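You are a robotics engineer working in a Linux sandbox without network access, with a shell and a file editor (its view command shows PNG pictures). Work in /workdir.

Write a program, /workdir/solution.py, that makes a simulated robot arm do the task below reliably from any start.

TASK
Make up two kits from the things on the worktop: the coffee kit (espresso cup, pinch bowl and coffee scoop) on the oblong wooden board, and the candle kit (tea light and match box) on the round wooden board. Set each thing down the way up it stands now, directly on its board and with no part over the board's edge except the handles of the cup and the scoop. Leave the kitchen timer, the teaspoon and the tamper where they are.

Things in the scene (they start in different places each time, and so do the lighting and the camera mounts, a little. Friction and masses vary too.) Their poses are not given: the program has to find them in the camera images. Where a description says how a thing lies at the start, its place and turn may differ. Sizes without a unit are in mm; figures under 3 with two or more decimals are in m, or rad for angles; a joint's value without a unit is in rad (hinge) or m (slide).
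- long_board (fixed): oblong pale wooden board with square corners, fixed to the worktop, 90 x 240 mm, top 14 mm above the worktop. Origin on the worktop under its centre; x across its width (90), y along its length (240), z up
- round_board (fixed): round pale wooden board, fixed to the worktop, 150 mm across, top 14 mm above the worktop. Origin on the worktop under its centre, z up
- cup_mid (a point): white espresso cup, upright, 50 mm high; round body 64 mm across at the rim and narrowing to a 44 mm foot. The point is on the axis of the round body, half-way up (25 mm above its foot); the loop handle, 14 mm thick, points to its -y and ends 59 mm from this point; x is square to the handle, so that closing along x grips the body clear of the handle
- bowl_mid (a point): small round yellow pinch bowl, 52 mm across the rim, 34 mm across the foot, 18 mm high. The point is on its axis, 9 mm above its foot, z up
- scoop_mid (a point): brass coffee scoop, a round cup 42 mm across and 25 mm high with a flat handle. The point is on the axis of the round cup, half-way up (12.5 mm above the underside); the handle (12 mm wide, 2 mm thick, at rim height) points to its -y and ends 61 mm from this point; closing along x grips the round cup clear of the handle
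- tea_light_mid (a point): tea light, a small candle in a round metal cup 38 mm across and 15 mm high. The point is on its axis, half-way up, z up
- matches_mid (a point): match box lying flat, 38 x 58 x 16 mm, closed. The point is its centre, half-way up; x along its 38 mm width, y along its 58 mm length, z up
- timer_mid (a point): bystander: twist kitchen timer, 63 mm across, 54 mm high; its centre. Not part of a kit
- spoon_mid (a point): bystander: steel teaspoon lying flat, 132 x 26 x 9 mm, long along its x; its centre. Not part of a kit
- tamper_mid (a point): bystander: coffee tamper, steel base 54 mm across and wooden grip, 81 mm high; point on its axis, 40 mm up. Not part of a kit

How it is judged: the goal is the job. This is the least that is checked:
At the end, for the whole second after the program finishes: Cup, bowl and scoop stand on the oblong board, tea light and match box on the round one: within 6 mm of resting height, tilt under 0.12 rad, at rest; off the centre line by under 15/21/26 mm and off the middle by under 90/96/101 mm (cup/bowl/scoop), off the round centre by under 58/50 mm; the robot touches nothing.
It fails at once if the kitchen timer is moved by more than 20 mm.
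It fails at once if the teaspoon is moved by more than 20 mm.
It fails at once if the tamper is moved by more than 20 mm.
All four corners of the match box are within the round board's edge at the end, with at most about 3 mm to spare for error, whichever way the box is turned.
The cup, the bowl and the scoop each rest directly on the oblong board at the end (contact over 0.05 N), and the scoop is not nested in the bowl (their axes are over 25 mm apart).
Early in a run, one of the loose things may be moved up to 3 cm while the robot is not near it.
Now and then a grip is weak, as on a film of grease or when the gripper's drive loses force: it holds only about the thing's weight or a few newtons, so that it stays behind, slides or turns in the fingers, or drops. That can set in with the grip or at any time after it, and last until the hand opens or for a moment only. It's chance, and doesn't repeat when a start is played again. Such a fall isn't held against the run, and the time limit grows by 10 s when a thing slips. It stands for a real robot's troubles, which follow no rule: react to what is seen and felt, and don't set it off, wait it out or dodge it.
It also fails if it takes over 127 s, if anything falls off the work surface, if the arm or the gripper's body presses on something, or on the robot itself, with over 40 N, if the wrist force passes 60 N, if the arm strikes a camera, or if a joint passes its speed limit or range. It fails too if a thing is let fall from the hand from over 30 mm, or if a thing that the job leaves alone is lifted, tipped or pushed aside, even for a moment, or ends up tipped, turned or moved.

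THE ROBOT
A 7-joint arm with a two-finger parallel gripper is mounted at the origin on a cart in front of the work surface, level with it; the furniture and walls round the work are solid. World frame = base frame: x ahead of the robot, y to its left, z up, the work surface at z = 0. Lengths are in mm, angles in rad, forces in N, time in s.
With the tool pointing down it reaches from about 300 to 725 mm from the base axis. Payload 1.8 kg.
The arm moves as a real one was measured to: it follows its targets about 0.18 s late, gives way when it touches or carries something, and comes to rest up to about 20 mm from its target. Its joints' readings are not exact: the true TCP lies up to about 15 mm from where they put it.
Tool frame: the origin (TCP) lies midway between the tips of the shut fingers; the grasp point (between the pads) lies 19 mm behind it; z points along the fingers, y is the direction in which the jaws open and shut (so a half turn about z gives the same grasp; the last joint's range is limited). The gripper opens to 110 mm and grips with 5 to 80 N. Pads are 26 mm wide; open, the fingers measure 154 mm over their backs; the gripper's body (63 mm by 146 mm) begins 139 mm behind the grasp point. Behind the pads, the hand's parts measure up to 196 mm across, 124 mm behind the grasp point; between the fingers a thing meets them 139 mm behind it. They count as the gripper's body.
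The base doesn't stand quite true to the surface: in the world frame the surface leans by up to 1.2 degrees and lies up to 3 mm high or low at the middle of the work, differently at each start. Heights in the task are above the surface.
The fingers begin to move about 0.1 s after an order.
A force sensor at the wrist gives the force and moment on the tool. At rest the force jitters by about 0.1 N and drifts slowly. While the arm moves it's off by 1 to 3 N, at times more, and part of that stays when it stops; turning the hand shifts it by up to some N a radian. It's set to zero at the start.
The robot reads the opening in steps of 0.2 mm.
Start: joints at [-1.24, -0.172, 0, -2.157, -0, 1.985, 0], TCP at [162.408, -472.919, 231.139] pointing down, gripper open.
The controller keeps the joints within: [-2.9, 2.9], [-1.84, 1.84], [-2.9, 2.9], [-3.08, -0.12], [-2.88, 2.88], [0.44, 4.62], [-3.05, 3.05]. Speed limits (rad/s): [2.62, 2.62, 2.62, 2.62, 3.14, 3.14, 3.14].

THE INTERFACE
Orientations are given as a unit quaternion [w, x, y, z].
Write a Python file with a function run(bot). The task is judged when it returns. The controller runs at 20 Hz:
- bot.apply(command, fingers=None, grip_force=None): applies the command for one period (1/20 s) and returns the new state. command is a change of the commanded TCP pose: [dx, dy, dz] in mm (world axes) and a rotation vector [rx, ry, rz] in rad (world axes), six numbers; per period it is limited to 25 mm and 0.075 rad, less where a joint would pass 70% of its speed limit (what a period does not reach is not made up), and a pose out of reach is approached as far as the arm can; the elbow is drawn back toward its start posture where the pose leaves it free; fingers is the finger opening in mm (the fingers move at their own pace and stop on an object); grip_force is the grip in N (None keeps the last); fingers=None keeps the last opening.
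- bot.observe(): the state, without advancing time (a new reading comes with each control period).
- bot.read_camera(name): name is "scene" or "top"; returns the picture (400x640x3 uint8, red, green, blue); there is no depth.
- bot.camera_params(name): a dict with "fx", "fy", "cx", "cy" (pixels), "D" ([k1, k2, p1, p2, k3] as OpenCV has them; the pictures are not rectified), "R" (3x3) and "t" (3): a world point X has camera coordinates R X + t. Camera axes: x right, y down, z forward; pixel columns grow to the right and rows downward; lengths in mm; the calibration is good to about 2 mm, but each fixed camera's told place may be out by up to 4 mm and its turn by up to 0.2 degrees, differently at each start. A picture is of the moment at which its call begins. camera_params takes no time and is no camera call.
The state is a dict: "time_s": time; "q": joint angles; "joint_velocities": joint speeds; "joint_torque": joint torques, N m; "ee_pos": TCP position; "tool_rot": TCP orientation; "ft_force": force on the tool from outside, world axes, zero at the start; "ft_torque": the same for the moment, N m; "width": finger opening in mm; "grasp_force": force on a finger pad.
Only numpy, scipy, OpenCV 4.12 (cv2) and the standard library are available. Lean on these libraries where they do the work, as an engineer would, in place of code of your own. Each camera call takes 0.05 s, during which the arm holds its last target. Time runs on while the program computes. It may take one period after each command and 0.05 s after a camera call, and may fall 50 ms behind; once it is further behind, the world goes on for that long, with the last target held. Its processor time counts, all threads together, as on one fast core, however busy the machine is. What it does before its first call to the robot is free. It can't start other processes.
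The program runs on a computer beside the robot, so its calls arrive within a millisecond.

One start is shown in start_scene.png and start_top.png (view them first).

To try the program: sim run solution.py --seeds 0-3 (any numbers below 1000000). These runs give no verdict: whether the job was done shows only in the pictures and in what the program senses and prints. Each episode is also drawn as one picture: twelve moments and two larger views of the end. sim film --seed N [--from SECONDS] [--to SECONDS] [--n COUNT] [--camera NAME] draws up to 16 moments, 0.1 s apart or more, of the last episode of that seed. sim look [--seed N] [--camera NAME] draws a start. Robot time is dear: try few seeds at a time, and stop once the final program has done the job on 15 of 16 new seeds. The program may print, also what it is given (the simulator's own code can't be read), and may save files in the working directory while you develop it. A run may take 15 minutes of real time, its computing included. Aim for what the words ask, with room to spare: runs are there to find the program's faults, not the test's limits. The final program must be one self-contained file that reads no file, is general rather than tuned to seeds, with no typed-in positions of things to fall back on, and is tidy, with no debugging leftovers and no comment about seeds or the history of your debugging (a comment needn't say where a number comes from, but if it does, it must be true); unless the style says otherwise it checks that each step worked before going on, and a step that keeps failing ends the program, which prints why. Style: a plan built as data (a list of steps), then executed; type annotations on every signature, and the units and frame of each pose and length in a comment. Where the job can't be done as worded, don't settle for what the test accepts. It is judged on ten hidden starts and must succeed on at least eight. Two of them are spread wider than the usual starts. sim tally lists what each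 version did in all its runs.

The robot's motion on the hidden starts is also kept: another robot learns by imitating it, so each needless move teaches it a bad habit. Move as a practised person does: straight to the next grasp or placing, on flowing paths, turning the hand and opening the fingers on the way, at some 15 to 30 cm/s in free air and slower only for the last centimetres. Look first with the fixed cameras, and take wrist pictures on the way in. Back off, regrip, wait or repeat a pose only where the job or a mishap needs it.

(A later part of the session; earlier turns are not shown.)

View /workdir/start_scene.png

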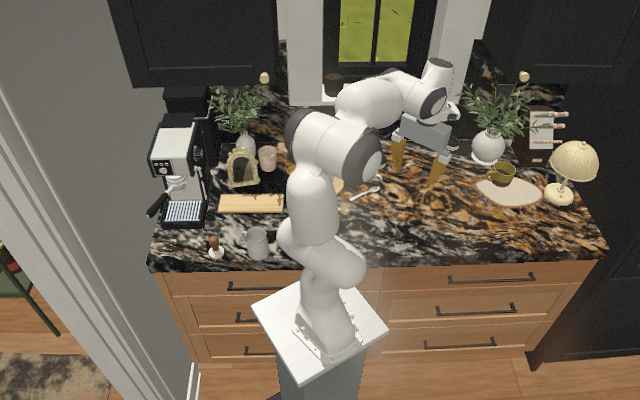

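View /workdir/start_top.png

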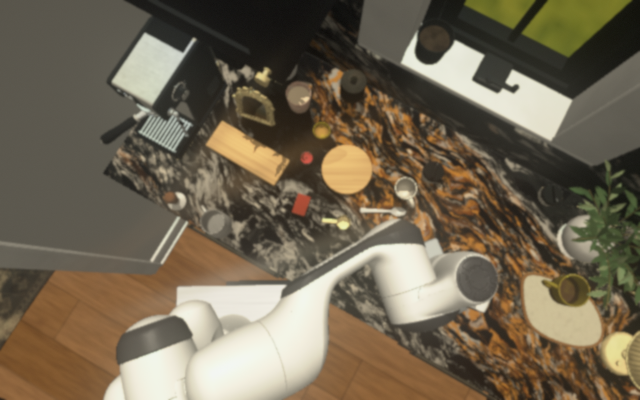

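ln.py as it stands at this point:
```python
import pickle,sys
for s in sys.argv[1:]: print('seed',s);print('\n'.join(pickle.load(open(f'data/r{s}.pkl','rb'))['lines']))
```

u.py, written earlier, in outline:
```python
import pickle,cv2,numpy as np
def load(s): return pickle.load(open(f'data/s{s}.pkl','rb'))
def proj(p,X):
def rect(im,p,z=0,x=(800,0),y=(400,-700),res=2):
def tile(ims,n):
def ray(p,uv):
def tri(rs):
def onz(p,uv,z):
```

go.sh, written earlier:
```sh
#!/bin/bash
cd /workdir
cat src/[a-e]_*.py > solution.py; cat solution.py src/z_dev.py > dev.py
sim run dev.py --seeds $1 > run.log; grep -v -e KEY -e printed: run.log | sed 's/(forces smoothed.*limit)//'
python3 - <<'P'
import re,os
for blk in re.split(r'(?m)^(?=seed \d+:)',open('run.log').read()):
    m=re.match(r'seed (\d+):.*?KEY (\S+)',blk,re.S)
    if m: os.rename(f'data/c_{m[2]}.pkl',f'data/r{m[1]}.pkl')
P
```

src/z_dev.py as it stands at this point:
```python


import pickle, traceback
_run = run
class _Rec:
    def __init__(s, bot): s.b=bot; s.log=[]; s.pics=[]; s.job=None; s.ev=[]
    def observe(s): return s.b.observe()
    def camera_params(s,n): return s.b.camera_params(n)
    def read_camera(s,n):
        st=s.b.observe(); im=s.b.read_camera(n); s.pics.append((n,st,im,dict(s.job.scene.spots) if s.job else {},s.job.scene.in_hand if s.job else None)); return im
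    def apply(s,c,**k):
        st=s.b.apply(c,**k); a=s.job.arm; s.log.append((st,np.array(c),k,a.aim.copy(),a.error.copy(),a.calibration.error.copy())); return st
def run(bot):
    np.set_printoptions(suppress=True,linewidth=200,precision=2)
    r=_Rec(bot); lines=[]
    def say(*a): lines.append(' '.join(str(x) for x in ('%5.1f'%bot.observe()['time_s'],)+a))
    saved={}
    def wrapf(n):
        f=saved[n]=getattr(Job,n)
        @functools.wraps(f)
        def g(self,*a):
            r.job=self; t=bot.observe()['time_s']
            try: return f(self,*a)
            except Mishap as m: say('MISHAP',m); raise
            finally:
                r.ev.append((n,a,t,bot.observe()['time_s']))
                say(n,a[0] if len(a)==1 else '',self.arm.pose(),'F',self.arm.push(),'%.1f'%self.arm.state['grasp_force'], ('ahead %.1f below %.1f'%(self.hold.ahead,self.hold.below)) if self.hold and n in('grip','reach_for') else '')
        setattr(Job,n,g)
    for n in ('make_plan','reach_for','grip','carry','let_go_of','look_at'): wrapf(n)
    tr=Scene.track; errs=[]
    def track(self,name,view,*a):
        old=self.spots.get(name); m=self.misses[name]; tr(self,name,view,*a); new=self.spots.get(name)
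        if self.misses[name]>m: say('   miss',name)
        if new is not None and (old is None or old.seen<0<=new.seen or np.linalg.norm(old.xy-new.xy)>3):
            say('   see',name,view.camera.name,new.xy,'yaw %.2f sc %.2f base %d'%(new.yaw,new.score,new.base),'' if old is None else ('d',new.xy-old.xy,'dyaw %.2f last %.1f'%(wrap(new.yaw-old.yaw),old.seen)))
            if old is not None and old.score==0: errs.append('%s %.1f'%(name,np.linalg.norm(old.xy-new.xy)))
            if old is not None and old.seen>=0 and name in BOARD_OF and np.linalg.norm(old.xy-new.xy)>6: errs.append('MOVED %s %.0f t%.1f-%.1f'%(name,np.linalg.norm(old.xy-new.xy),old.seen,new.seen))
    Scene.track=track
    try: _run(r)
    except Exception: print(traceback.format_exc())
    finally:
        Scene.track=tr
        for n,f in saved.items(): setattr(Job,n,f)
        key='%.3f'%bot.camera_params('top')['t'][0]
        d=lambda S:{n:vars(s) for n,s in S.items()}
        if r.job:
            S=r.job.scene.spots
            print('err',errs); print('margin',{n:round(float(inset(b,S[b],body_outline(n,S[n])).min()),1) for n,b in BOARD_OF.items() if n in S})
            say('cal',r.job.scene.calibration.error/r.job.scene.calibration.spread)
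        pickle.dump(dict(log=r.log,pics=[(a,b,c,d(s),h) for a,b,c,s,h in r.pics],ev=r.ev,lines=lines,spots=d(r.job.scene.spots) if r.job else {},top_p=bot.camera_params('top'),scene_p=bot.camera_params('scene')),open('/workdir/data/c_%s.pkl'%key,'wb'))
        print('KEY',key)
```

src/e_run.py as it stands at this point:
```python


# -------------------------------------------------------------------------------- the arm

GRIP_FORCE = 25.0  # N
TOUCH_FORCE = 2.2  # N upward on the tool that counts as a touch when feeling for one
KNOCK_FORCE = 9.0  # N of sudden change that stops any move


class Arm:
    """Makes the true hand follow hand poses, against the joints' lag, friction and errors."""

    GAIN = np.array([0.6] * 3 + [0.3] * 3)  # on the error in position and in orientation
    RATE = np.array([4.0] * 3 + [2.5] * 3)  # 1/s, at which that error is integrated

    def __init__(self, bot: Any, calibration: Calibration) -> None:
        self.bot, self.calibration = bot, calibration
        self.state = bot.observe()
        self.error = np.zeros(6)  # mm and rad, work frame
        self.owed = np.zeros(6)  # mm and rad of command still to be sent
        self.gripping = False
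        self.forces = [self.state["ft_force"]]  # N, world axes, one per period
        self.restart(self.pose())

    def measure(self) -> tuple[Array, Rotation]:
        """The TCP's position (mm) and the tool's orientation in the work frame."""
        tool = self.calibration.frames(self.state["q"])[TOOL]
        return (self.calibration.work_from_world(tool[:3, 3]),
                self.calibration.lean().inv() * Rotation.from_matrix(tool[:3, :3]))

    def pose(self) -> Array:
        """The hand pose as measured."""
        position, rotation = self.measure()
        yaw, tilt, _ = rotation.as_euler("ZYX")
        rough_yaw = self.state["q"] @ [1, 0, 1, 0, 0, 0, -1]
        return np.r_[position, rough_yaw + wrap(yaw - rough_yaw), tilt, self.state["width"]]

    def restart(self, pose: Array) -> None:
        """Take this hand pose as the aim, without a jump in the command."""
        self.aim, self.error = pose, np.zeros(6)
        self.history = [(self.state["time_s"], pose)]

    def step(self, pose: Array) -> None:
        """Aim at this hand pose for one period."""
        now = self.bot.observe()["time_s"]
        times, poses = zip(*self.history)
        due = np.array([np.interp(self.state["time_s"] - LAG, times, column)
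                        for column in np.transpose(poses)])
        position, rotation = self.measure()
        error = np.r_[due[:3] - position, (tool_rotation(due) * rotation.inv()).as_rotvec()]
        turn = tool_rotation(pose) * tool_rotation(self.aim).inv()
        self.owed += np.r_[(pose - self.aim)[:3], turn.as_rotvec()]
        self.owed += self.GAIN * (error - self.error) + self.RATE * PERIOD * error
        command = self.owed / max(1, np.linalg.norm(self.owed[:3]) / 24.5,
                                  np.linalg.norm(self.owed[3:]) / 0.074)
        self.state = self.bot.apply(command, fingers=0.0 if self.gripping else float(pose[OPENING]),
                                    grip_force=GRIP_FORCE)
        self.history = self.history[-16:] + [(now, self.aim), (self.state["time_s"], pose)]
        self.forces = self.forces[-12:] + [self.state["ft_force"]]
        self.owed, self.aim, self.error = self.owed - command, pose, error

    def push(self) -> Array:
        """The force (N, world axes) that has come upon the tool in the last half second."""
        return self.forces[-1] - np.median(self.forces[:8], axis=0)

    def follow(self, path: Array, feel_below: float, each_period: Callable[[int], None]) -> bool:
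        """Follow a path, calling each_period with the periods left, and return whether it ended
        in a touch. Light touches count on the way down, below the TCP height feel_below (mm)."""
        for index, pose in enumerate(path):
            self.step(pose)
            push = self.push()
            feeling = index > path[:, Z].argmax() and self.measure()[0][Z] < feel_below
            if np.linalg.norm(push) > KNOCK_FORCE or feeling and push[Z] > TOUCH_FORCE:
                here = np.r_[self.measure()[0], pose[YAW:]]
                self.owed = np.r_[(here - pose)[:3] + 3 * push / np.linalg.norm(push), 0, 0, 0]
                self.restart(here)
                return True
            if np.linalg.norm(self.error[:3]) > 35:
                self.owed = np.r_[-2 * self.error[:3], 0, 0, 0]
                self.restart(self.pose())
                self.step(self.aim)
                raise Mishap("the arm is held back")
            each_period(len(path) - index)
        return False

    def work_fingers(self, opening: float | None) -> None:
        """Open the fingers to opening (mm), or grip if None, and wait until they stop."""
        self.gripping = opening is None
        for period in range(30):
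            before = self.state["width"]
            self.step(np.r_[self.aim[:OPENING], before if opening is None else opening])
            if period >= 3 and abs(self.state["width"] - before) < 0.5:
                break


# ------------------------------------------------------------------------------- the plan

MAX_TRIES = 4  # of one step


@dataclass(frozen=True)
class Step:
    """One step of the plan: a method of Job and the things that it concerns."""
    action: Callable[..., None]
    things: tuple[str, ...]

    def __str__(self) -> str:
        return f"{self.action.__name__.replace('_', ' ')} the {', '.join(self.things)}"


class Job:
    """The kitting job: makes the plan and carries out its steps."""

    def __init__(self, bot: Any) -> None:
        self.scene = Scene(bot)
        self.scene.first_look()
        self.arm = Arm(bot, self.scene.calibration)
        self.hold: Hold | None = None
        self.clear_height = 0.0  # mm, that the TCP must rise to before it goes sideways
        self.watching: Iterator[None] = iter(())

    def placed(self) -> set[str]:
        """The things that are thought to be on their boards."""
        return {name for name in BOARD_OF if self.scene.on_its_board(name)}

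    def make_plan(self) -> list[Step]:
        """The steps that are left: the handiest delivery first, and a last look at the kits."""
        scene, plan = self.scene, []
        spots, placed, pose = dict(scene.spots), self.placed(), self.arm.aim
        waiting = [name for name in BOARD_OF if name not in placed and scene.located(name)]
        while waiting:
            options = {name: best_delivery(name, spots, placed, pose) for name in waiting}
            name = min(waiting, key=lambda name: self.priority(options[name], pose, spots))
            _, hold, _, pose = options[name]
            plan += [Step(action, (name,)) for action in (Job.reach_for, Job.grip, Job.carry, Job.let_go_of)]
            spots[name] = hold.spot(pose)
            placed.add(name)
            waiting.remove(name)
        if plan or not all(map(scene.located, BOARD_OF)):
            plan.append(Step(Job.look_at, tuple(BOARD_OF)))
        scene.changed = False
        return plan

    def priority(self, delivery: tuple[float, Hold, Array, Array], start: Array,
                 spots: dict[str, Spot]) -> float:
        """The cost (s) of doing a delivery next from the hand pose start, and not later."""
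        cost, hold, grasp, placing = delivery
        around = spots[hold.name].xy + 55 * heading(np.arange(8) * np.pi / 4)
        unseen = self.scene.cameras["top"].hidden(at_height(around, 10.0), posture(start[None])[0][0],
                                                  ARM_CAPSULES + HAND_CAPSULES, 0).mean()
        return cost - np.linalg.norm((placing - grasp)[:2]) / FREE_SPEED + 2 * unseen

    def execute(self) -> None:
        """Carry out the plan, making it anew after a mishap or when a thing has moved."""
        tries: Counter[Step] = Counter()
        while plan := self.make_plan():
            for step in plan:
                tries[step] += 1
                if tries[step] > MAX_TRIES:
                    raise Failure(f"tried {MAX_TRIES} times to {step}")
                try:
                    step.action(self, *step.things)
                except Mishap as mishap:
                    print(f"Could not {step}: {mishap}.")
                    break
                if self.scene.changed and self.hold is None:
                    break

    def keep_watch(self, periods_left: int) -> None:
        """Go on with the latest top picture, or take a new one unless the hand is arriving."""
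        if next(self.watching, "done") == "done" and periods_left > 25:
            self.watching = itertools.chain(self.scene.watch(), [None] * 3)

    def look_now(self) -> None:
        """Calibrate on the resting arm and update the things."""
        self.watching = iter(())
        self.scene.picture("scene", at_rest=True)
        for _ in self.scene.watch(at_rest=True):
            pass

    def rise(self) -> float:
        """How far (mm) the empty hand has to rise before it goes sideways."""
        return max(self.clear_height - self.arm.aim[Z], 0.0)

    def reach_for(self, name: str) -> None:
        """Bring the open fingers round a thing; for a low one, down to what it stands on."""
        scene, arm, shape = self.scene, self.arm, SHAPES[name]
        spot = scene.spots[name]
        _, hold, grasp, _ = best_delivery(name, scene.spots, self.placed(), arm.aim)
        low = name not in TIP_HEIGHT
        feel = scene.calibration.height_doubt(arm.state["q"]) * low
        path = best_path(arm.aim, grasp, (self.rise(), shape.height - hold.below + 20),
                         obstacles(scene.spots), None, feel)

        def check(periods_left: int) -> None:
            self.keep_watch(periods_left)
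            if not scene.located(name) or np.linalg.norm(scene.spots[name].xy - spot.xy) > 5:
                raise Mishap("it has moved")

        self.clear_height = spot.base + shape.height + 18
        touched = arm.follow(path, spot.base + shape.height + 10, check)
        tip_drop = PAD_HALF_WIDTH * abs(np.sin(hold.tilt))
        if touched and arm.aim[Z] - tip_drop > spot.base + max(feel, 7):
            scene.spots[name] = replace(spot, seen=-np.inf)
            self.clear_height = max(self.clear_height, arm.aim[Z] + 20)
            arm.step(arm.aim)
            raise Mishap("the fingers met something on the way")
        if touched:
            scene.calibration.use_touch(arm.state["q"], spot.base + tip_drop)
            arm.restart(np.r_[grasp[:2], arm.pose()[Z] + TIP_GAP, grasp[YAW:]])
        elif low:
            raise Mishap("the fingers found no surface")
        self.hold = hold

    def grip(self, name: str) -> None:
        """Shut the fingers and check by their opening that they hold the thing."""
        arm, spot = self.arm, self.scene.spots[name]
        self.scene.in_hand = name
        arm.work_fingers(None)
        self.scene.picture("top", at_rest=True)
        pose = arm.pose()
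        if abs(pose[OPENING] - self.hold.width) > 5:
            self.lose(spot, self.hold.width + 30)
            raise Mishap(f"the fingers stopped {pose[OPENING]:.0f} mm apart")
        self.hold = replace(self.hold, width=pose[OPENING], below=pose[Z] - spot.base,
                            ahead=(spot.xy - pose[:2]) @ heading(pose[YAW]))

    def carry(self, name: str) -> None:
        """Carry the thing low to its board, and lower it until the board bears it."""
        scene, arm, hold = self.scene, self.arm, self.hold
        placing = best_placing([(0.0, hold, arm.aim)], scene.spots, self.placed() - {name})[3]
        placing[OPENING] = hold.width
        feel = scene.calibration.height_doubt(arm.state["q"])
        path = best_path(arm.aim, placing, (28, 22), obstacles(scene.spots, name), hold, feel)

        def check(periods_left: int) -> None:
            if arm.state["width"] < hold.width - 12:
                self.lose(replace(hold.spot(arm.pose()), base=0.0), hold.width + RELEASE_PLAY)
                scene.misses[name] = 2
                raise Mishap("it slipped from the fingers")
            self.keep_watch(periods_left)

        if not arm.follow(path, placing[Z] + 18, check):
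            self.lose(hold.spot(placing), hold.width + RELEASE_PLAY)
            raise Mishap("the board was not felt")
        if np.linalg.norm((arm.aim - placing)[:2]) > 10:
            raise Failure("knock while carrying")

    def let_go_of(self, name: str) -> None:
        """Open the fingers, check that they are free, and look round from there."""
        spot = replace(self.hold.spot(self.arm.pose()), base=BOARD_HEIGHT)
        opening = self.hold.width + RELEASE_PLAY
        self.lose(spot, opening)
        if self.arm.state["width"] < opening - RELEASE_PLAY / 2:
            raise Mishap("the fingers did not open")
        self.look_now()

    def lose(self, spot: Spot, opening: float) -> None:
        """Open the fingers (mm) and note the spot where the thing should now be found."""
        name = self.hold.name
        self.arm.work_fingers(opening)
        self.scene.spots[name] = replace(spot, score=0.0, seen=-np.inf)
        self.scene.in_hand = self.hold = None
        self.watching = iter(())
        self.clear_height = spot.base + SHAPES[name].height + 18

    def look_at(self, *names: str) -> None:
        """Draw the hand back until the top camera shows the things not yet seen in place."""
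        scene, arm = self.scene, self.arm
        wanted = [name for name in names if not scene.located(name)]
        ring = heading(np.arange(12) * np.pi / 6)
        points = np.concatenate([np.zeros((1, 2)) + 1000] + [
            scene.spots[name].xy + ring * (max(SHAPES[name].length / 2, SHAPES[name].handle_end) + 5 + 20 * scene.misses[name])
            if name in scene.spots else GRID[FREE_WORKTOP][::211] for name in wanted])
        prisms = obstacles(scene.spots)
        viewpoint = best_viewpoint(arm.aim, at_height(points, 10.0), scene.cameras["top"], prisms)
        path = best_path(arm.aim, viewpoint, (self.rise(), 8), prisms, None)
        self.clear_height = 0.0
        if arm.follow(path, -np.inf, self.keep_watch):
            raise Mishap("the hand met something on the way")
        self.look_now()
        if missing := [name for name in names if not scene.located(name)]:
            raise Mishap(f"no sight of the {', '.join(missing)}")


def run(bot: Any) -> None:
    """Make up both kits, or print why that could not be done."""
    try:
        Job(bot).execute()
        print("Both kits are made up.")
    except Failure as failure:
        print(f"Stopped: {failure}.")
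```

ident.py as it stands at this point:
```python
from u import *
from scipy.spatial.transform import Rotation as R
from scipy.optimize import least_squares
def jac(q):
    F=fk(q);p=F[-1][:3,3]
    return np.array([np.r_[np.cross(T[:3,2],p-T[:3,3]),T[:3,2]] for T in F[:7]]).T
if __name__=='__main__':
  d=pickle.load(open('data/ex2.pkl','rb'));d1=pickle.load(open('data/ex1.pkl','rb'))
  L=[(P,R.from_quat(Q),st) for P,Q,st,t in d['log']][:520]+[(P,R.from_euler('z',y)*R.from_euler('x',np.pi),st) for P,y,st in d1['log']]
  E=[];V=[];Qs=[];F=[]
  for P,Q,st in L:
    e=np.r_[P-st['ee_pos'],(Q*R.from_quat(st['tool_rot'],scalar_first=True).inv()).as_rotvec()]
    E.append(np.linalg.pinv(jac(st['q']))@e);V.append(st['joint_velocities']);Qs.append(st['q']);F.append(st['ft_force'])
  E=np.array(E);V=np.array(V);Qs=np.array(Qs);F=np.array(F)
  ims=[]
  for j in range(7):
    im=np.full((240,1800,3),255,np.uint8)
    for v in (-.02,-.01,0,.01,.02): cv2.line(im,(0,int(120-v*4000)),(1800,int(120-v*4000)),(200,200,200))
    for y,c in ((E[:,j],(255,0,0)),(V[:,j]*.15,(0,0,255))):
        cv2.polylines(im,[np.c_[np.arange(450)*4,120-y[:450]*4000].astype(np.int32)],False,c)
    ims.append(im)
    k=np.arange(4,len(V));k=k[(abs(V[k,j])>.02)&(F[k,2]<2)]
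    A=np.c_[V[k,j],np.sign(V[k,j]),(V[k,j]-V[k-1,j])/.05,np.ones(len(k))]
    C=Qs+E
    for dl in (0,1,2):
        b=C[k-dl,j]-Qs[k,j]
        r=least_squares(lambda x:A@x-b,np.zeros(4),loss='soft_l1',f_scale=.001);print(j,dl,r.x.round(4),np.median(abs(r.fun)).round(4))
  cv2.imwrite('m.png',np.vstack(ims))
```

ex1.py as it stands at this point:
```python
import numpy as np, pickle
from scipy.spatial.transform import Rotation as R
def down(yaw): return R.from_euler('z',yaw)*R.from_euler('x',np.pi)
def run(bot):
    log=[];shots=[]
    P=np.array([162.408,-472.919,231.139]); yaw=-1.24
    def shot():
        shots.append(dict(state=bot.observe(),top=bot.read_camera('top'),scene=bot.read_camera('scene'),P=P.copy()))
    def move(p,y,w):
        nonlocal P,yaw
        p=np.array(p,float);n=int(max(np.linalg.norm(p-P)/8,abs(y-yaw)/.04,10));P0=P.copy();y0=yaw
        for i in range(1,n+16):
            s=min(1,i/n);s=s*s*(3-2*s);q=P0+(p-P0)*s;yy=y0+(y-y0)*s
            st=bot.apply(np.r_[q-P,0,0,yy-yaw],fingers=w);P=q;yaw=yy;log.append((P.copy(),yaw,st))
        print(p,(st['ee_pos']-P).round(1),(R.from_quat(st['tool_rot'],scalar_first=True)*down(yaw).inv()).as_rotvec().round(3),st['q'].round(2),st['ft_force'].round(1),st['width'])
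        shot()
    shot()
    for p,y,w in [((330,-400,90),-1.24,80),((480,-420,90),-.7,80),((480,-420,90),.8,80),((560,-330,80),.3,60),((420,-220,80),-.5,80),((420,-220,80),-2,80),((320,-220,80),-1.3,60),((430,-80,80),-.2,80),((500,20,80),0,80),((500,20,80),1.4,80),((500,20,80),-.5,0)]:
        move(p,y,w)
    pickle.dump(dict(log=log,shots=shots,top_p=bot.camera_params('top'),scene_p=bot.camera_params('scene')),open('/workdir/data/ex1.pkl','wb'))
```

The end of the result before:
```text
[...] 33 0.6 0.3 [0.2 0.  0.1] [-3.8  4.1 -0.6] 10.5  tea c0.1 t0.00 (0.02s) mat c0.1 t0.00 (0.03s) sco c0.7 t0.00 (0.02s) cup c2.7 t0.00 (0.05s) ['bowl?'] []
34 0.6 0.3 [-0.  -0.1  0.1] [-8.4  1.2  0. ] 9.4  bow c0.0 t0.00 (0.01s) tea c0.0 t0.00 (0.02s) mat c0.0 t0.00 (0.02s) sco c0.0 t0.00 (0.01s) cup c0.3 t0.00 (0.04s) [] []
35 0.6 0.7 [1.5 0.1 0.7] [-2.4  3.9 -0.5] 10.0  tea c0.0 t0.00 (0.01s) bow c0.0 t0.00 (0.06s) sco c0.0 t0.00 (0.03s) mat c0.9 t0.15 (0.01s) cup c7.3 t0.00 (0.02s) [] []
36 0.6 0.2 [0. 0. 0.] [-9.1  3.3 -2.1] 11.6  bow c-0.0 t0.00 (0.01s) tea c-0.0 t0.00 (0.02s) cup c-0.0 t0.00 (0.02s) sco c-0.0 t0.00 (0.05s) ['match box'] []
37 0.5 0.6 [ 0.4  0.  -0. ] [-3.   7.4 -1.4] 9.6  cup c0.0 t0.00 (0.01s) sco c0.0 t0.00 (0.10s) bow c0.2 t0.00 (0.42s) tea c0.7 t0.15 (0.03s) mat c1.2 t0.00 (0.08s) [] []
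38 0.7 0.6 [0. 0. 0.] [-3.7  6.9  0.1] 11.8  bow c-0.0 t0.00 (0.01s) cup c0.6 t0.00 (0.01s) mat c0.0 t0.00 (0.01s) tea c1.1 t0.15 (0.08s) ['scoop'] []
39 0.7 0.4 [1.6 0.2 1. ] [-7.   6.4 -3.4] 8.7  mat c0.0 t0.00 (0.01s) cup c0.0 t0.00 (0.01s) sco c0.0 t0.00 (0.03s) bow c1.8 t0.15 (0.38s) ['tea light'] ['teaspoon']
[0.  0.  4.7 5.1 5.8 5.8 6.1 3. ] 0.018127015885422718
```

```bash
cd /workdir; time ./go.sh 2-3; python3 ln.py 2 3
```

```text
seed 2: stopped at 59.45 s: the program stopped with an error, or used up its computing time (59.45 s, 2.35 s of it while the program computed)
  peaks : {'wrist_N': 15.85, 'joint_speed': 0.52}
    Traceback (most recent call last):
      File "/workdir/dev.py", line 1327, in run
        pickle.dump(dict(log=r.log,pics=[(a,b,c,d(s),h) for a,b,c,s,h in r.pics],ev=r.ev,lines=lines,spots=d(r.job.scene.spots) if r.job else {},top_p=bot.camera_params('top'),scene_p=bot.camera_params('scene')),open('/workdir/data/c_%s.pkl'%key,'wb'))
        ~~~~~~~~~~~^^^^^^^^^^^^^^^^^^^^^^^^^^^^^^^^^^^^^^^^^^^^^^^^^^^^^^^^^^^^^^^^^^^^^^^^^^^^^^^^^^^^^^^^^^^^^^^^^^^^^^^^^^^^^^^^^^^^^^^^^^^^^^^^^^^^^^^^^^^^^^^^^^^^^^^^^^^^^^^^^^^^^^^^^^^^^^^^^^^^^^^^^^^^^^^^^^^^^^^^^^^^^^^^^^^^^^^^^^^^^^^^^^^^^^^^^
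    OSError: [Errno 27] File too large
    Could not grip the scoop: the fingers stopped 36 mm apart.
    Could not grip the bowl: the fingers stopped 43 mm apart.
    Could not grip the cup: the fingers stopped 57 mm apart.
    Could not grip the scoop: the fingers stopped 36 mm apart.
    Could not grip the cup: the fingers stopped 57 mm apart.
    Could not grip the scoop: the fingers stopped 36 mm apart.
    Could not grip the cup: the fingers stopped 57 mm apart.
    Could not grip the bowl: the fingers stopped 43 mm apart.
    Could not grip the scoop: the fingers stopped 36 mm apart.
    Could not grip the cup: the fingers stopped 57 mm apart.
    Could not grip the bowl: the fingers stopped 43 mm apart.
    Stopped: tried 4 times to reach for the scoop.
    err ['MOVED scoop 29 t1.6-7.4', 'tea light 7.1', 'scoop 6.6', 'match box 1.1', 'cup 5.3', 'cup 3.0', 'bowl 4.6', 'scoop 9.2', 'cup 4.3', 'bowl 1.0', 'scoop 5.0', 'cup 3.2', 'bowl 2.1', 'scoop 2.1']
    margin {'cup': -75.2, 'bowl': -123.3, 'scoop': -203.8, 'tea light': 15.1, 'match box': 18.1}
seed 3: stopped at 55.22 s: the program stopped with an error, or used up its computing time (55.22 s, 1.22 s of it while the program computed)
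  peaks : {'wrist_N': 22.78, 'joint_speed': 0.46}
    Traceback (most recent call last):
      File "/workdir/dev.py", line 1327, in run
        pickle.dump(dict(log=r.log,pics=[(a,b,c,d(s),h) for a,b,c,s,h in r.pics],ev=r.ev,lines=lines,spots=d(r.job.scene.spots) if r.job else {},top_p=bot.camera_params('top'),scene_p=bot.camera_params('scene')),open('/workdir/data/c_%s.pkl'%key,'wb'))
        ~~~~~~~~~~~^^^^^^^^^^^^^^^^^^^^^^^^^^^^^^^^^^^^^^^^^^^^^^^^^^^^^^^^^^^^^^^^^^^^^^^^^^^^^^^^^^^^^^^^^^^^^^^^^^^^^^^^^^^^^^^^^^^^^^^^^^^^^^^^^^^^^^^^^^^^^^^^^^^^^^^^^^^^^^^^^^^^^^^^^^^^^^^^^^^^^^^^^^^^^^^^^^^^^^^^^^^^^^^^^^^^^^^^^^^^^^^^^^^^^^^^^
    OSError: [Errno 27] File too large
    Could not grip the bowl: the fingers stopped 46 mm apart.
    Could not grip the cup: the fingers stopped 58 mm apart.
    Could not look at the cup, bowl, scoop, tea light, match box: no sight of the scoop.
    Could not grip the bowl: the fingers stopped 46 mm apart.
    Could not grip the cup: the fingers stopped 57 mm apart.
    Could not look at the cup, bowl, scoop, tea light, match box: no sight of the scoop.
    Could not grip the cup: the fingers stopped 57 mm apart.
    Could not grip the bowl: the fingers stopped 43 mm apart.
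    Could not grip the cup: the fingers stopped 57 mm apart.
    Could not look at the cup, bowl, scoop, tea light, match box: no sight of the scoop.
    Could not grip the bowl: the fingers stopped 44 mm apart.
    Stopped: tried 4 times to reach for the cup.
    err ['match box 2.9', 'MOVED cup 19 t5.1-13.1', 'scoop 1.0', 'cup 3.9', 'bowl 5.4', 'tea light 2.2', 'cup 3.6', 'bowl 1.1', 'cup 2.9', 'cup 5.4', 'bowl 4.7']
    margin {'cup': -277.7, 'bowl': -133.6, 'scoop': 21.4, 'tea light': 22.7, 'match box': 19.5}
seed 2 drawn, picture: /workdir/pics/film_48_2.png
seed 3 drawn, picture: /workdir/pics/film_48_3.png
2 run
seed 2

real	3m3.988s
user	0m0.057s
sys	0m0.015s
Traceback (most recent call last):
  File "/workdir/ln.py", line 2, in <module>
    for s in sys.argv[1:]: print('seed',s);print('\n'.join(pickle.load(open(f'data/r{s}.pkl','rb'))['lines']))
                                                                       ~~~~^^^^^^^^^^^^^^^^^^^^^^^
FileNotFoundError: [Errno 2] No such file or directory: 'data/r2.pkl'
```

```bash
cd /workdir; ls -la data/c_*; rm data/c_*; df -h . | tail -1; python3 - <<'E'
t=open('src/z_dev.py').read()
t=t.replace("pics=[(a,b,c,d(s),h) for a,b,c,s,h in r.pics]","pics=[(a,b,cv2.imencode('.png',c*(np.arange(400)<330)[:,None,None]*(abs(np.arange(640)-340)<220)[:,None],[cv2.IMWRITE_PNG_COMPRESSION,2])[1],d(s),h) for a,b,c,s,h in r.pics[:200]]")
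t=t.replace("'%.1f'%self.arm.state['grasp_force']","'gf %.1f'%self.arm.state['grasp_force']")
open('src/z_dev.py','w').write(t)
t=open('src/e_run.py').read()
t=t.replace("if abs(pose[OPENING] - self.hold.width) > 5:","if not -12 < pose[OPENING] - self.hold.width < 3:")
open('src/e_run.py','w').write(t)
E
./go.sh 3; python3 ln.py 3
```

```text
-rw-r--r-- 1 agent agent 67108864 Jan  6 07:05 data/c_-238.105.pkl
-rw-r--r-- 1 agent agent 67108864 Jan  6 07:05 data/c_-243.364.pkl
/dev/vda        252G  2.6G   79G   4% /
seed 3: ran (45.59 s, 2.54 s of it while the program computed)
  peaks : {'wrist_N': 22.67, 'joint_speed': 0.41}
    Could not reach for the scoop: the fingers met something on the way.
    Both kits are made up.
    err ['match box 3.0', 'cup 14.3', 'bowl 1.4', 'cup 8.7', 'tea light 6.4', 'scoop 4.6']
    margin {'cup': 11.6, 'bowl': 18.3, 'scoop': 15.7, 'tea light': 22.8, 'match box': 19.6}
seed 3 drawn, picture: /workdir/pics/film_49_3.png
1 run
seed 3
  0.2    see cup top [ 374.2  -361.81] yaw 0.49 sc 0.75 base 0 
  0.2    see bowl top [ 482.57 -227.9 ] yaw 0.00 sc 0.91 base 0 
  0.2    see scoop top [ 403.57 -502.8 ] yaw 6.15 sc 0.94 base 0 
  0.2    see tea light top [ 511.22 -295.15] yaw 0.00 sc 0.93 base 0 
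  0.3    see match box top [ 369.09 -219.81] yaw 2.14 sc 0.84 base 0 
  0.3    see timer top [ 462.95 -558.75] yaw 0.00 sc 0.65 base 0 
  0.4    see tamper top [420.94 130.95] yaw 0.00 sc 0.76 base 0 
  0.5    see teaspoon scene [ 311.76 -412.74] yaw 1.59 sc 0.78 base 0 
  0.7 make_plan  [ 166.12 -468.89  230.69   -1.21    0.01  110.52] F [0. 0. 0.] gf 0.0 
  4.0 reach_for match box [ 371.69 -219.07   -0.01   -1.     -0.     68.04] F [-2.5   5.71 16.28] gf 8.9 ahead 0.0 below 1.5
  4.3 grip match box [ 371.37 -219.13    1.04   -1.     -0.     37.08] F [1.43 0.87 2.15] gf 25.3 ahead -0.7 below 1.0
  6.5 carry match box [ 522.47 -427.17   20.76   -0.93    0.01   37.08] F [-3.72  2.07 18.31] gf 26.6 
  7.0 let_go_of match box [ 519.97 -430.35   19.46   -0.92    0.01   54.9 ] F [-4.58  0.33  6.21] gf 3.3 
  7.6 MISHAP the fingers met something on the way
  7.6 reach_for scoop [ 525.28 -426.62   22.09   -0.91    0.01   55.62] F [ 4.15  0.5  -6.71] gf 0.0 
  7.6 make_plan  [ 525.28 -426.62   22.09   -0.91    0.01   55.62] F [ 4.15  0.5  -6.71] gf 0.0 
  7.9    see scoop top [ 403.57 -502.8 ] yaw 6.15 sc 0.94 base 0 ('d', array([0., 0.]), 'dyaw 0.00 last -inf')
 10.6 reach_for cup [ 374.22 -363.75   19.91    0.5    -0.01   93.96] F [ 0.32  0.09 -0.29] gf 0.0 ahead 0.0 below 22.0
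 10.9 grip cup [ 379.72 -364.43   22.53    0.51   -0.01   56.16] F [0.6  0.61 1.  ] gf 24.5 ahead -3.6 below 22.5
 12.6    see match box top [ 521.58 -429.65] yaw 2.22 sc 0.87 base 14 ('d', array([-0.5, -3. ]), 'dyaw 0.00 last -inf')
 13.6 carry cup [434.95 -49.51  36.12   0.11  -0.01  55.98] F [-4.07  1.35 23.23] gf 24.3 
 14.1 let_go_of cup [437.36 -49.42  36.24   0.11  -0.01  73.98] F [-0.42  0.1   0.78] gf 0.0 
 16.5 reach_for bowl [ 485.8  -235.93    0.89    0.91    0.02   82.08] F [-1.75  0.98 11.18] gf 8.2 ahead 0.0 below 1.5
 16.9 grip bowl [ 491.96 -231.02    4.38    0.91    0.01   46.08] F [-0.17  0.59  1.66] gf 25.0 ahead -3.0 below 4.4
 20.0 carry bowl [479.03   7.74  19.59   0.97   0.    46.08] F [-6.46  1.44 16.83] gf 25.0 
 20.4    see cup top [417.42 -52.89] yaw 0.08 sc 0.69 base 14 ('d', array([-14.,  -3.]), 'dyaw -0.03 last -inf')
 20.4 let_go_of bowl [478.91   6.9   19.23   0.97   0.    63.9 ] F [-0.35 -0.14 -0.17] gf 0.0 
 20.5 make_plan  [478.91   6.9   19.23   0.97   0.    63.9 ] F [-0.35 -0.14 -0.17] gf 0.0 
 23.2 reach_for cup [419.3  -53.76  32.91   0.06   0.    93.96] F [0.54 0.24 0.4 ] gf 0.0 ahead 0.0 below 22.0
 23.6 grip cup [423.64 -54.13  35.44   0.06  -0.01  58.5 ] F [ 0.21 -0.35  0.51] gf 25.0 ahead -6.0 below 21.4
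 24.9 carry cup [430.62 -51.06  33.87   0.12   0.02  58.5 ] F [-9.54  2.35 28.87] gf 24.8 
 25.4 let_go_of cup [435.09 -51.05  31.35   0.12   0.01  76.32] F [ 0.48  0.22 -0.13] gf 0.0 
 28.5 reach_for tea light [ 515.92 -298.11    0.22   -0.15    0.     68.04] F [0.36 2.75 4.77] gf 2.6 ahead 0.0 below 1.5
 28.9 grip tea light [ 516.51 -296.2     0.41   -0.15   -0.     34.38] F [0.3  0.23 1.37] gf 25.9 ahead -5.4 below 0.4
 30.0    see bowl top [478.33   6.28] yaw 0.00 sc 0.92 base 14 ('d', array([1., 1.]), 'dyaw -0.06 last -inf')
 31.0 carry tea light [ 569.77 -473.41   28.04   -0.46    0.01   32.94] F [-0.78  1.25  2.42] gf 25.0 
 31.4 let_go_of tea light [ 570.53 -470.37   23.51   -0.46    0.01   52.2 ] F [ 0.58  0.02 -1.44] gf 0.0 
 32.6    see cup top [432.7  -55.25] yaw 0.19 sc 0.71 base 14 ('d', array([ 8. , -3.5]), 'dyaw 0.08 last -inf')
 33.1    see cup top [430.6  -50.78] yaw 0.10 sc 0.73 base 14 ('d', array([-2.09,  4.47]), 'dyaw -0.09 last 32.5')
 34.3 reach_for scoop [ 406.78 -509.56   10.04   -0.48   -0.01   72.  ] F [ 0.28 -0.85  0.98] gf 0.0 ahead 0.0 below 7.0
 34.6 grip scoop [ 407.57 -506.38    8.53   -0.48   -0.01   36.18] F [0.2  0.21 3.24] gf 25.0 ahead -5.2 below 8.5
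 36.8    see tea light top [ 563.86 -464.77] yaw 0.00 sc 0.86 base 14 ('d', array([-1.07,  6.26]), 'dyaw 0.31 last -inf')
 38.5    miss bowl
 38.9 carry scoop [524.76  58.93  25.91  -1.81   0.    36.18] F [-2.99 -0.44  6.98] gf 25.0 
 39.4    miss bowl
 39.4 let_go_of scoop [527.22  59.32  25.19  -1.81  -0.    54.  ] F [1.15 0.26 0.7 ] gf 0.0 
 42.9    see scoop top [530.49  62.99] yaw 4.76 sc 0.68 base 14 ('d', array([ 4.5, -1. ]), 'dyaw -0.06 last -inf')
 42.9 look_at  [ 270.12 -289.41  122.24   -2.26   -0.01   54.18] F [ 1.94  0.54 -0.34] gf 0.0 
 42.9 make_plan  [ 270.12 -289.41  122.24   -2.26   -0.01   54.18] F [ 1.94  0.54 -0.34] gf 0.0 
 42.9 cal [-0.16  0.17  0.55 -0.74  3.98 -2.74 -3.14  0.36 -0.66 -0.97 -0.45  0.38  0.33  0.95 -0.38 -0.34 -0.17 -0.49  0.03  0.12  1.71 -0.14]
```

View /workdir/pics/film_49_3.png

```bash
cd /workdir; cat > pl.py <<'E'
import sys
from u import *
d=pickle.load(open(f'data/r{sys.argv[1]}.pkl','rb'));a,b=map(float,sys.argv[2:4])
L=[l for l in d['log'] if a<=l[0]['time_s']<=b];t=np.array([l[0]['time_s'] for l in L]);X=(t-a)/(b-a)*1800
def panel(Y,sc,g,name,off=0):
    im=np.full((300,1800,3),255,np.uint8)
    for v in np.arange(-10,11)*g: cv2.line(im,(0,int(150+off-v*sc)),(1800,int(150+off-v*sc)),(210,210,210) if v else (0,0,0))
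    for s in range(int(a),int(b)+1): x=int((s-a)/(b-a)*1800);cv2.line(im,(x,0),(x,300),(220,220,220));cv2.putText(im,str(s),(x,295),0,.4,(0,0,0))
    for y,c in zip(np.array(Y).T,[(0,0,255),(0,160,0),(255,0,0)]): cv2.polylines(im,[np.c_[X,150+off-y*sc].astype(np.int32)],False,c)
    cv2.putText(im,name+' grid %g'%g,(5,15),0,.6,(0,0,0));return im
P=np.array([l[0]['ee_pos'] for l in L]);V=np.gradient(P,t,axis=0)
cv2.imwrite('m.png',np.vstack([panel([l[4][:3] for l in L],10,5,'err'),panel([l[4][3:] for l in L],3000,.02,'rot'),panel(V,.45,100,'vel'),panel([[l[3][2],l[0]['width'],l[0]['grasp_force']] for l in L],2.5,20,'z,width,gf',130),panel([l[0]['ft_force'] for l in L],6,5,'F',50)]))
E
python3 pl.py 3 0 21; ls -la data/r3.pkl
```

View /workdir/m.png

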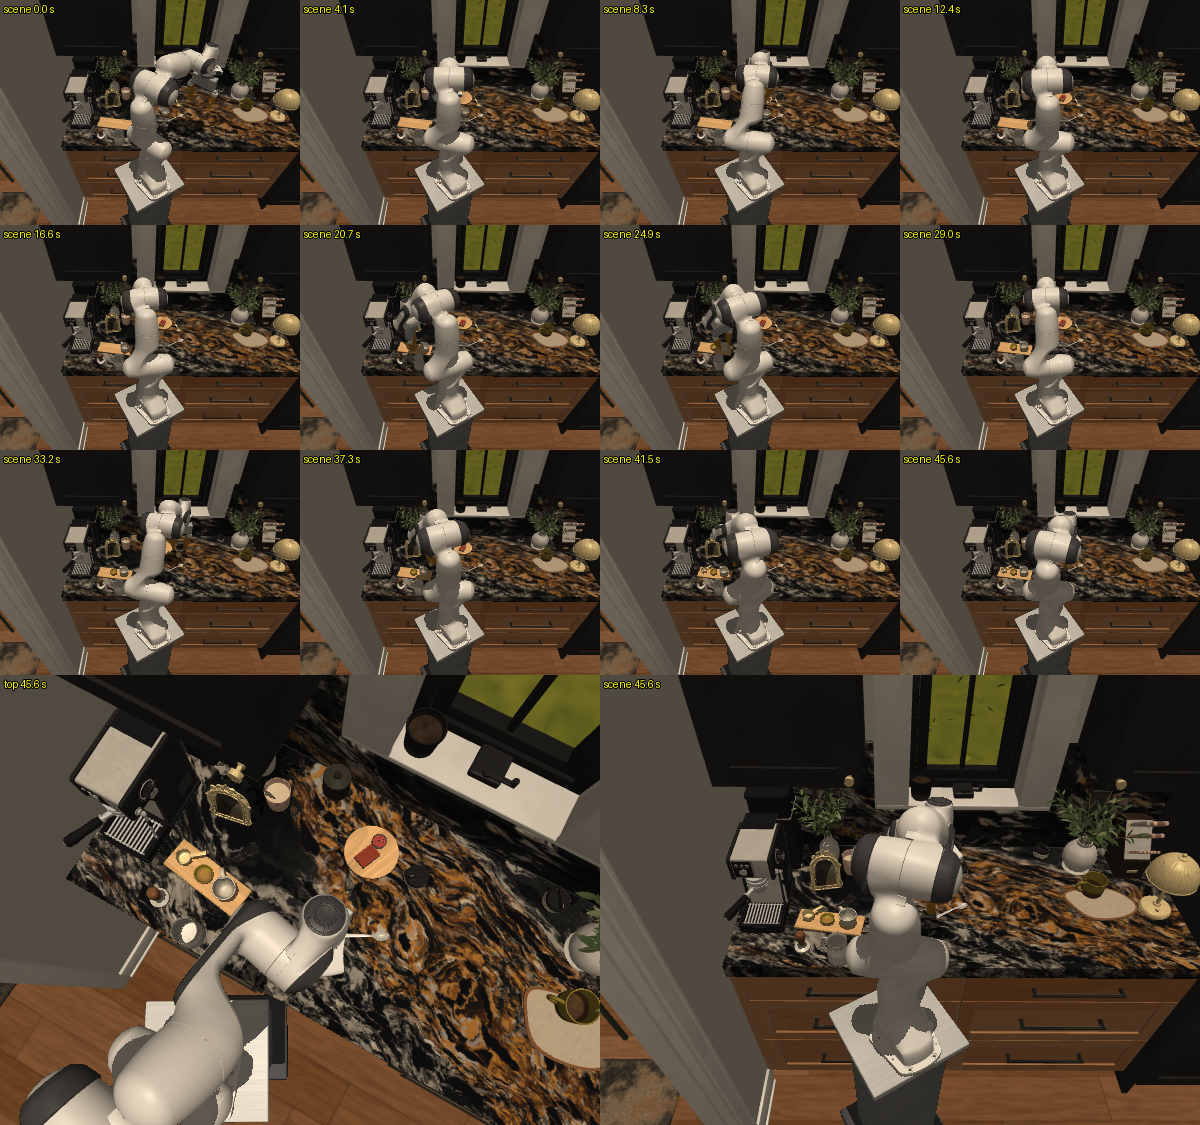

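```text
-rw-r--r-- 1 agent agent 21665889 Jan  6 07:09 data/r3.pkl
```

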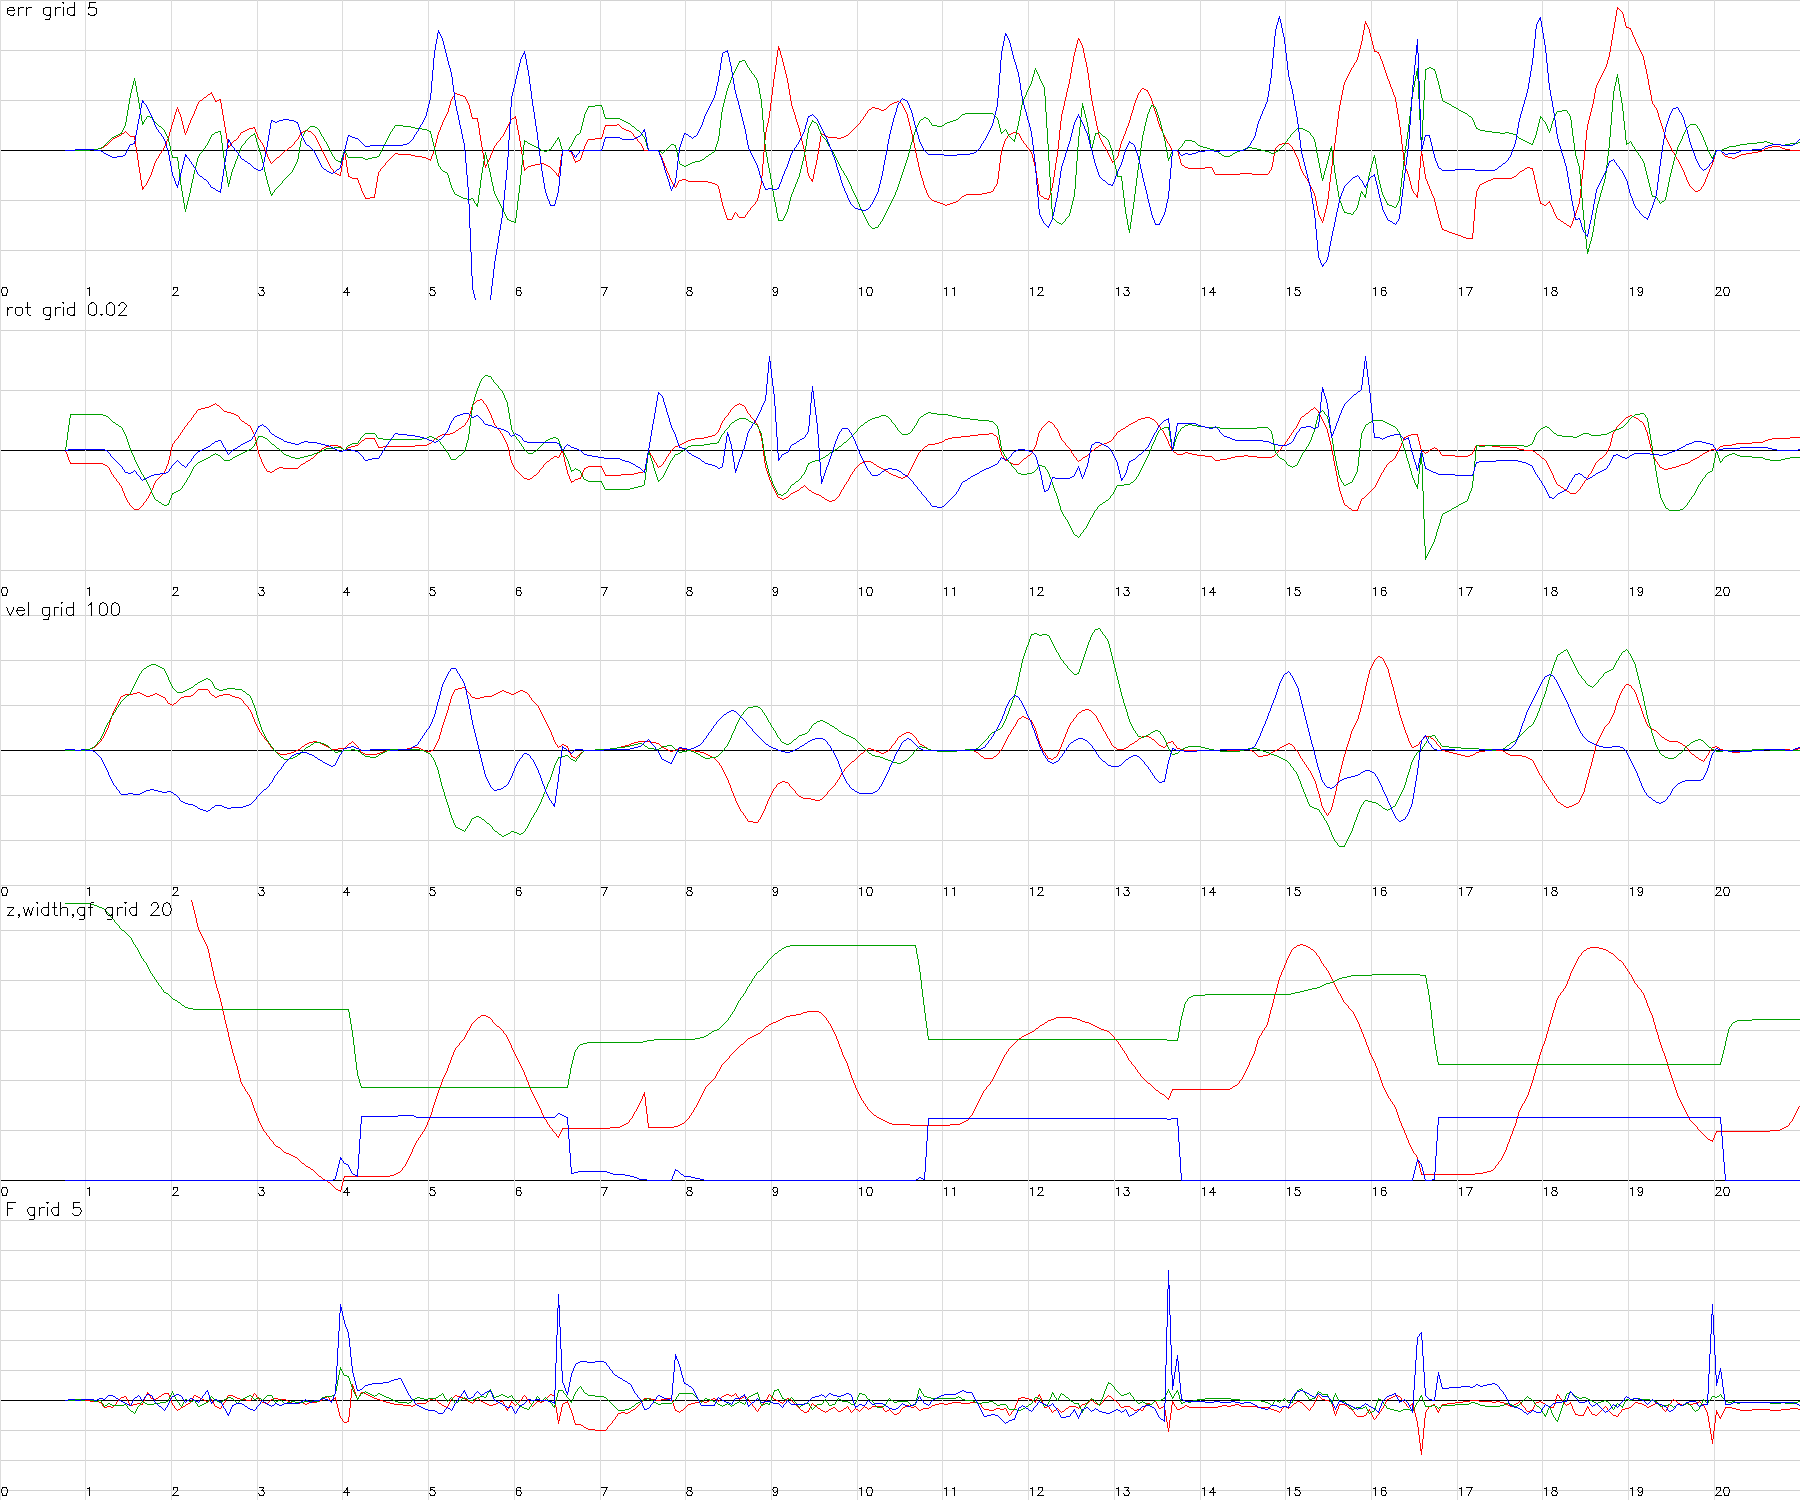

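```bash
cd /workdir; which gcc cc g++ clang; python3 -c "import numba" ; cat > dyn.py <<'E'
from u import *
from ident import jac
from scipy.spatial.transform import Rotation as R
from scipy.optimize import least_squares
Q0=np.array([-1.24,-0.172,0,-2.157,0,1.985,0])
MASS=[4.97,.65,3.23,3.59,1.23,1.67,.74,1.3];COM=np.array([[4,2,-47],[-3,-29,3],[28,39,-67],[-53,104,27],[-12,41,-38],[60,-14,-11],[11,-4,62],[0,0,-180]])
INE=[.01,.02,.03,.025,.025,.004,.01,.004]
def JM(q):
    F=fk(q);M=np.eye(7)*.1;Zs=np.array([T[:3,2] for T in F[:7]]);O=np.array([T[:3,3] for T in F[:7]])
    for i in range(8):
        c=F[i][:3,:3]@COM[i]+F[i][:3,3];m=(np.arange(7)<=i)[:,None];Jv=np.cross(Zs,c-O)*m/1000;M+=MASS[i]*Jv@Jv.T+INE[i]*(Zs*m)@(Zs*m).T
    J=np.c_[np.cross(Zs,F[7][:3,3]-O)/1000,Zs].T;Jz=np.c_[np.cross(Zs,F[7][:3,2]),0*Zs].T
    return J,Jz,M
def ikstep(qd,P,Q,rate):
    for it in range(3):
        T=fk(qd)[-1];J=jac(qd);Ji=np.linalg.pinv(J)
        qd=qd+Ji@np.r_[P-T[:3,3],(Q*R.from_matrix(T[:3,:3]).inv()).as_rotvec()]+(it==0)*rate*(np.eye(7)-Ji@J)@(Q0-qd)
    return qd
def logs():
    d=pickle.load(open('data/ex2.pkl','rb'));d1=pickle.load(open('data/ex1.pkl','rb'));d3=pickle.load(open('data/dyn3.pkl','rb'))
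    L=[[(P,R.from_quat(Q),st) for P,Q,st,t in d['log']][:520],[(P,R.from_euler('z',y)*R.from_euler('x',np.pi),st) for P,y,st in d1['log']],[]]
    T=fk(Q0)[-1];P=T[:3,3];Q=R.from_matrix(T[:3,:3])
    for l in d3['log']: P=P+l[1][:3];Q=R.from_rotvec(l[1][3:])*Q;L[2].append((P,Q,l[0]))
    return L
def mats(p,J,Jz):
    Jf=J-p[29]*Jz;T=np.swapaxes(Jf,-1,-2)
    return np.diag(p[:7])+T*np.repeat(p[14:16],3)@Jf,np.diag(p[7:14])+T*np.repeat(p[16:18],3)@Jf,Jf
def adv(p,q,v,qd,K,D,M,Jf,dt):
    M=M*p[27]+np.eye(7)*(p[28]-.1)
    A=M+dt*D+dt*dt*K;b=(M@v[...,None])[...,0]+dt*((K@(qd-q)[...,None])[...,0]-p[25]*Jf[...,2,:]);v=v.copy()
    for it in range(8):
        for j in range(7):
            r=b[...,j]-(A[...,j,:]*v).sum(-1)+A[...,j,j]*v[...,j];v[...,j]=np.sign(r)*np.maximum(abs(r)-dt*p[18+j],0)/A[...,j,j]
    return q+dt*v,v
p0=np.array([40,30,50,25,35,25,10,4,6,5,5,3,2,1,750,15,37,2,.6,1,.6,1,.5,.5,.3,1.5,.03,1,.1,.24],float)
if __name__=='__main__':
  import sys;np.set_printoptions(suppress=True,linewidth=200,precision=3)
  rate=float(sys.argv[1]);S=[];n=20;dt=.0125
  for L in logs():
    qd=Q0;QD=[]
    for P,Q,st in L: qd=ikstep(qd,P,Q,rate);QD.append(qd)
    QD=np.array(QD);t=np.array([l[2]['time_s'] for l in L]);q=np.array([l[2]['q'] for l in L]);F=np.array([l[2]['ft_force'][2] for l in L])
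    tt=np.c_[t-.0499,t].ravel();QQ=np.stack([np.r_[[Q0],QD[:-1]],QD],1).reshape(-1,7)
    for k in range(3,len(L)-n,10):
        if F[k:k+n].max()>1.8: continue
        ts=t[k]+dt*np.arange(-12,4*n+1);I=lambda x,y,z:np.array([np.interp(z,x,c) for c in y.T]).T
        qs=I(t,q,ts[12::4]);S.append((qs,L[k][2]['joint_velocities'],I(tt,QQ,ts),*map(np.array,zip(*[JM(x) for x in qs]))))
  qs,v0,qd,J,Jz,M=map(np.array,zip(*S))
  def f(x):
    p=p0*np.exp(x);K,D,Jf=mats(p,J,Jz);q=qs[:,0];v=v0;o=[];s=13-min(p[26],.14)/dt;i=int(s);w=s-i
    for k in range(4*n):
        m=k//4;q,v=adv(p,q,v,qd[:,k+i]*(1-w)+w*qd[:,k+i+1],K[:,m],D[:,m],M[:,m],Jf[:,m],dt)
        if k%4==3:o.append((J[:,m]@(q-qs[:,m+1])[...,None])[...,0]*[1000,1000,1000,300,300,300])
    return np.r_[np.ravel(o),x*3]
  r=least_squares(f,np.zeros(len(p0)),loss='soft_l1',max_nfev=20,diff_step=None);p=p0*np.exp(r.x)
  print(rate,f(0*r.x).std(),r.fun.std(),r.cost,'\n',p[:7],p[7:14],p[14:18],p[18:25],p[25:]);np.save(f'data/p{rate}.npy',p)
E
cp data/r3.pkl data/dyn3.pkl; export OMP_NUM_THREADS=1; time (for r in 0.02 0.05 0.1 0.3; do python3 dyn.py $r & done; wait)
```

```text
0.02 7.767369890547863 3.5838281789183144 24316.931787312766 
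 [ 1.157 22.531  3.468 51.727 19.581 10.659  0.656] [ 0.764  4.707  4.093  9.463 25.505  0.304  0.086] [358.412   9.525  46.267   1.314] [0.001 1.951 0.435 1.927 0.559 0.492 0.169] [1.325 0.054 1.042 0.011 0.224]
0.3 8.278840304877251 4.225921358100907 25600.01584415386 
 [ 1.209 19.495  3.959 41.315 29.211 10.529  0.548] [ 0.812  4.488  4.78   7.514 37.813  0.388  0.097] [360.088   9.227  47.898   1.292] [0.001 1.695 0.364 1.679 0.538 0.452 0.157] [1.494 0.05  1.084 0.008 0.229]
0.1 7.939411455825354 3.7884130035209864 24529.760492429283 
 [ 1.089 20.365  3.096 45.324 25.57  10.771  0.543] [ 0.705  4.536  3.858  8.069 33.814  0.417  0.085] [345.505   8.827  43.78    1.178] [0.001 1.716 0.317 1.677 0.515 0.455 0.152] [1.411 0.057 0.982 0.011 0.226]
0.05 7.771655143538354 3.569250796231692 23911.287366911893 
 [ 1.338 23.266  4.091 53.59  28.43  12.187  0.727] [ 0.893  5.01   4.743  9.593 36.093  0.468  0.103] [387.3    10.631  48.668   1.431] [0.    2.01  0.447 1.994 0.652 0.529 0.186] [1.569 0.056 1.088 0.006 0.223]
which: no gcc in (/usr/local/sbin:/usr/local/bin:/usr/sbin:/usr/bin:/sbin:/bin)
which: no cc in (/usr/local/sbin:/usr/local/bin:/usr/sbin:/usr/bin:/sbin:/bin)
which: no g++ in (/usr/local/sbin:/usr/local/bin:/usr/sbin:/usr/bin:/sbin:/bin)
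which: no clang in (/usr/local/sbin:/usr/local/bin:/usr/sbin:/usr/bin:/sbin:/bin)
Traceback (most recent call last):
  File "<string>", line 1, in <module>
    import numba
ModuleNotFoundError: No module named 'numba'

real	0m49.293s
user	3m11.530s
sys	0m1.269s
```

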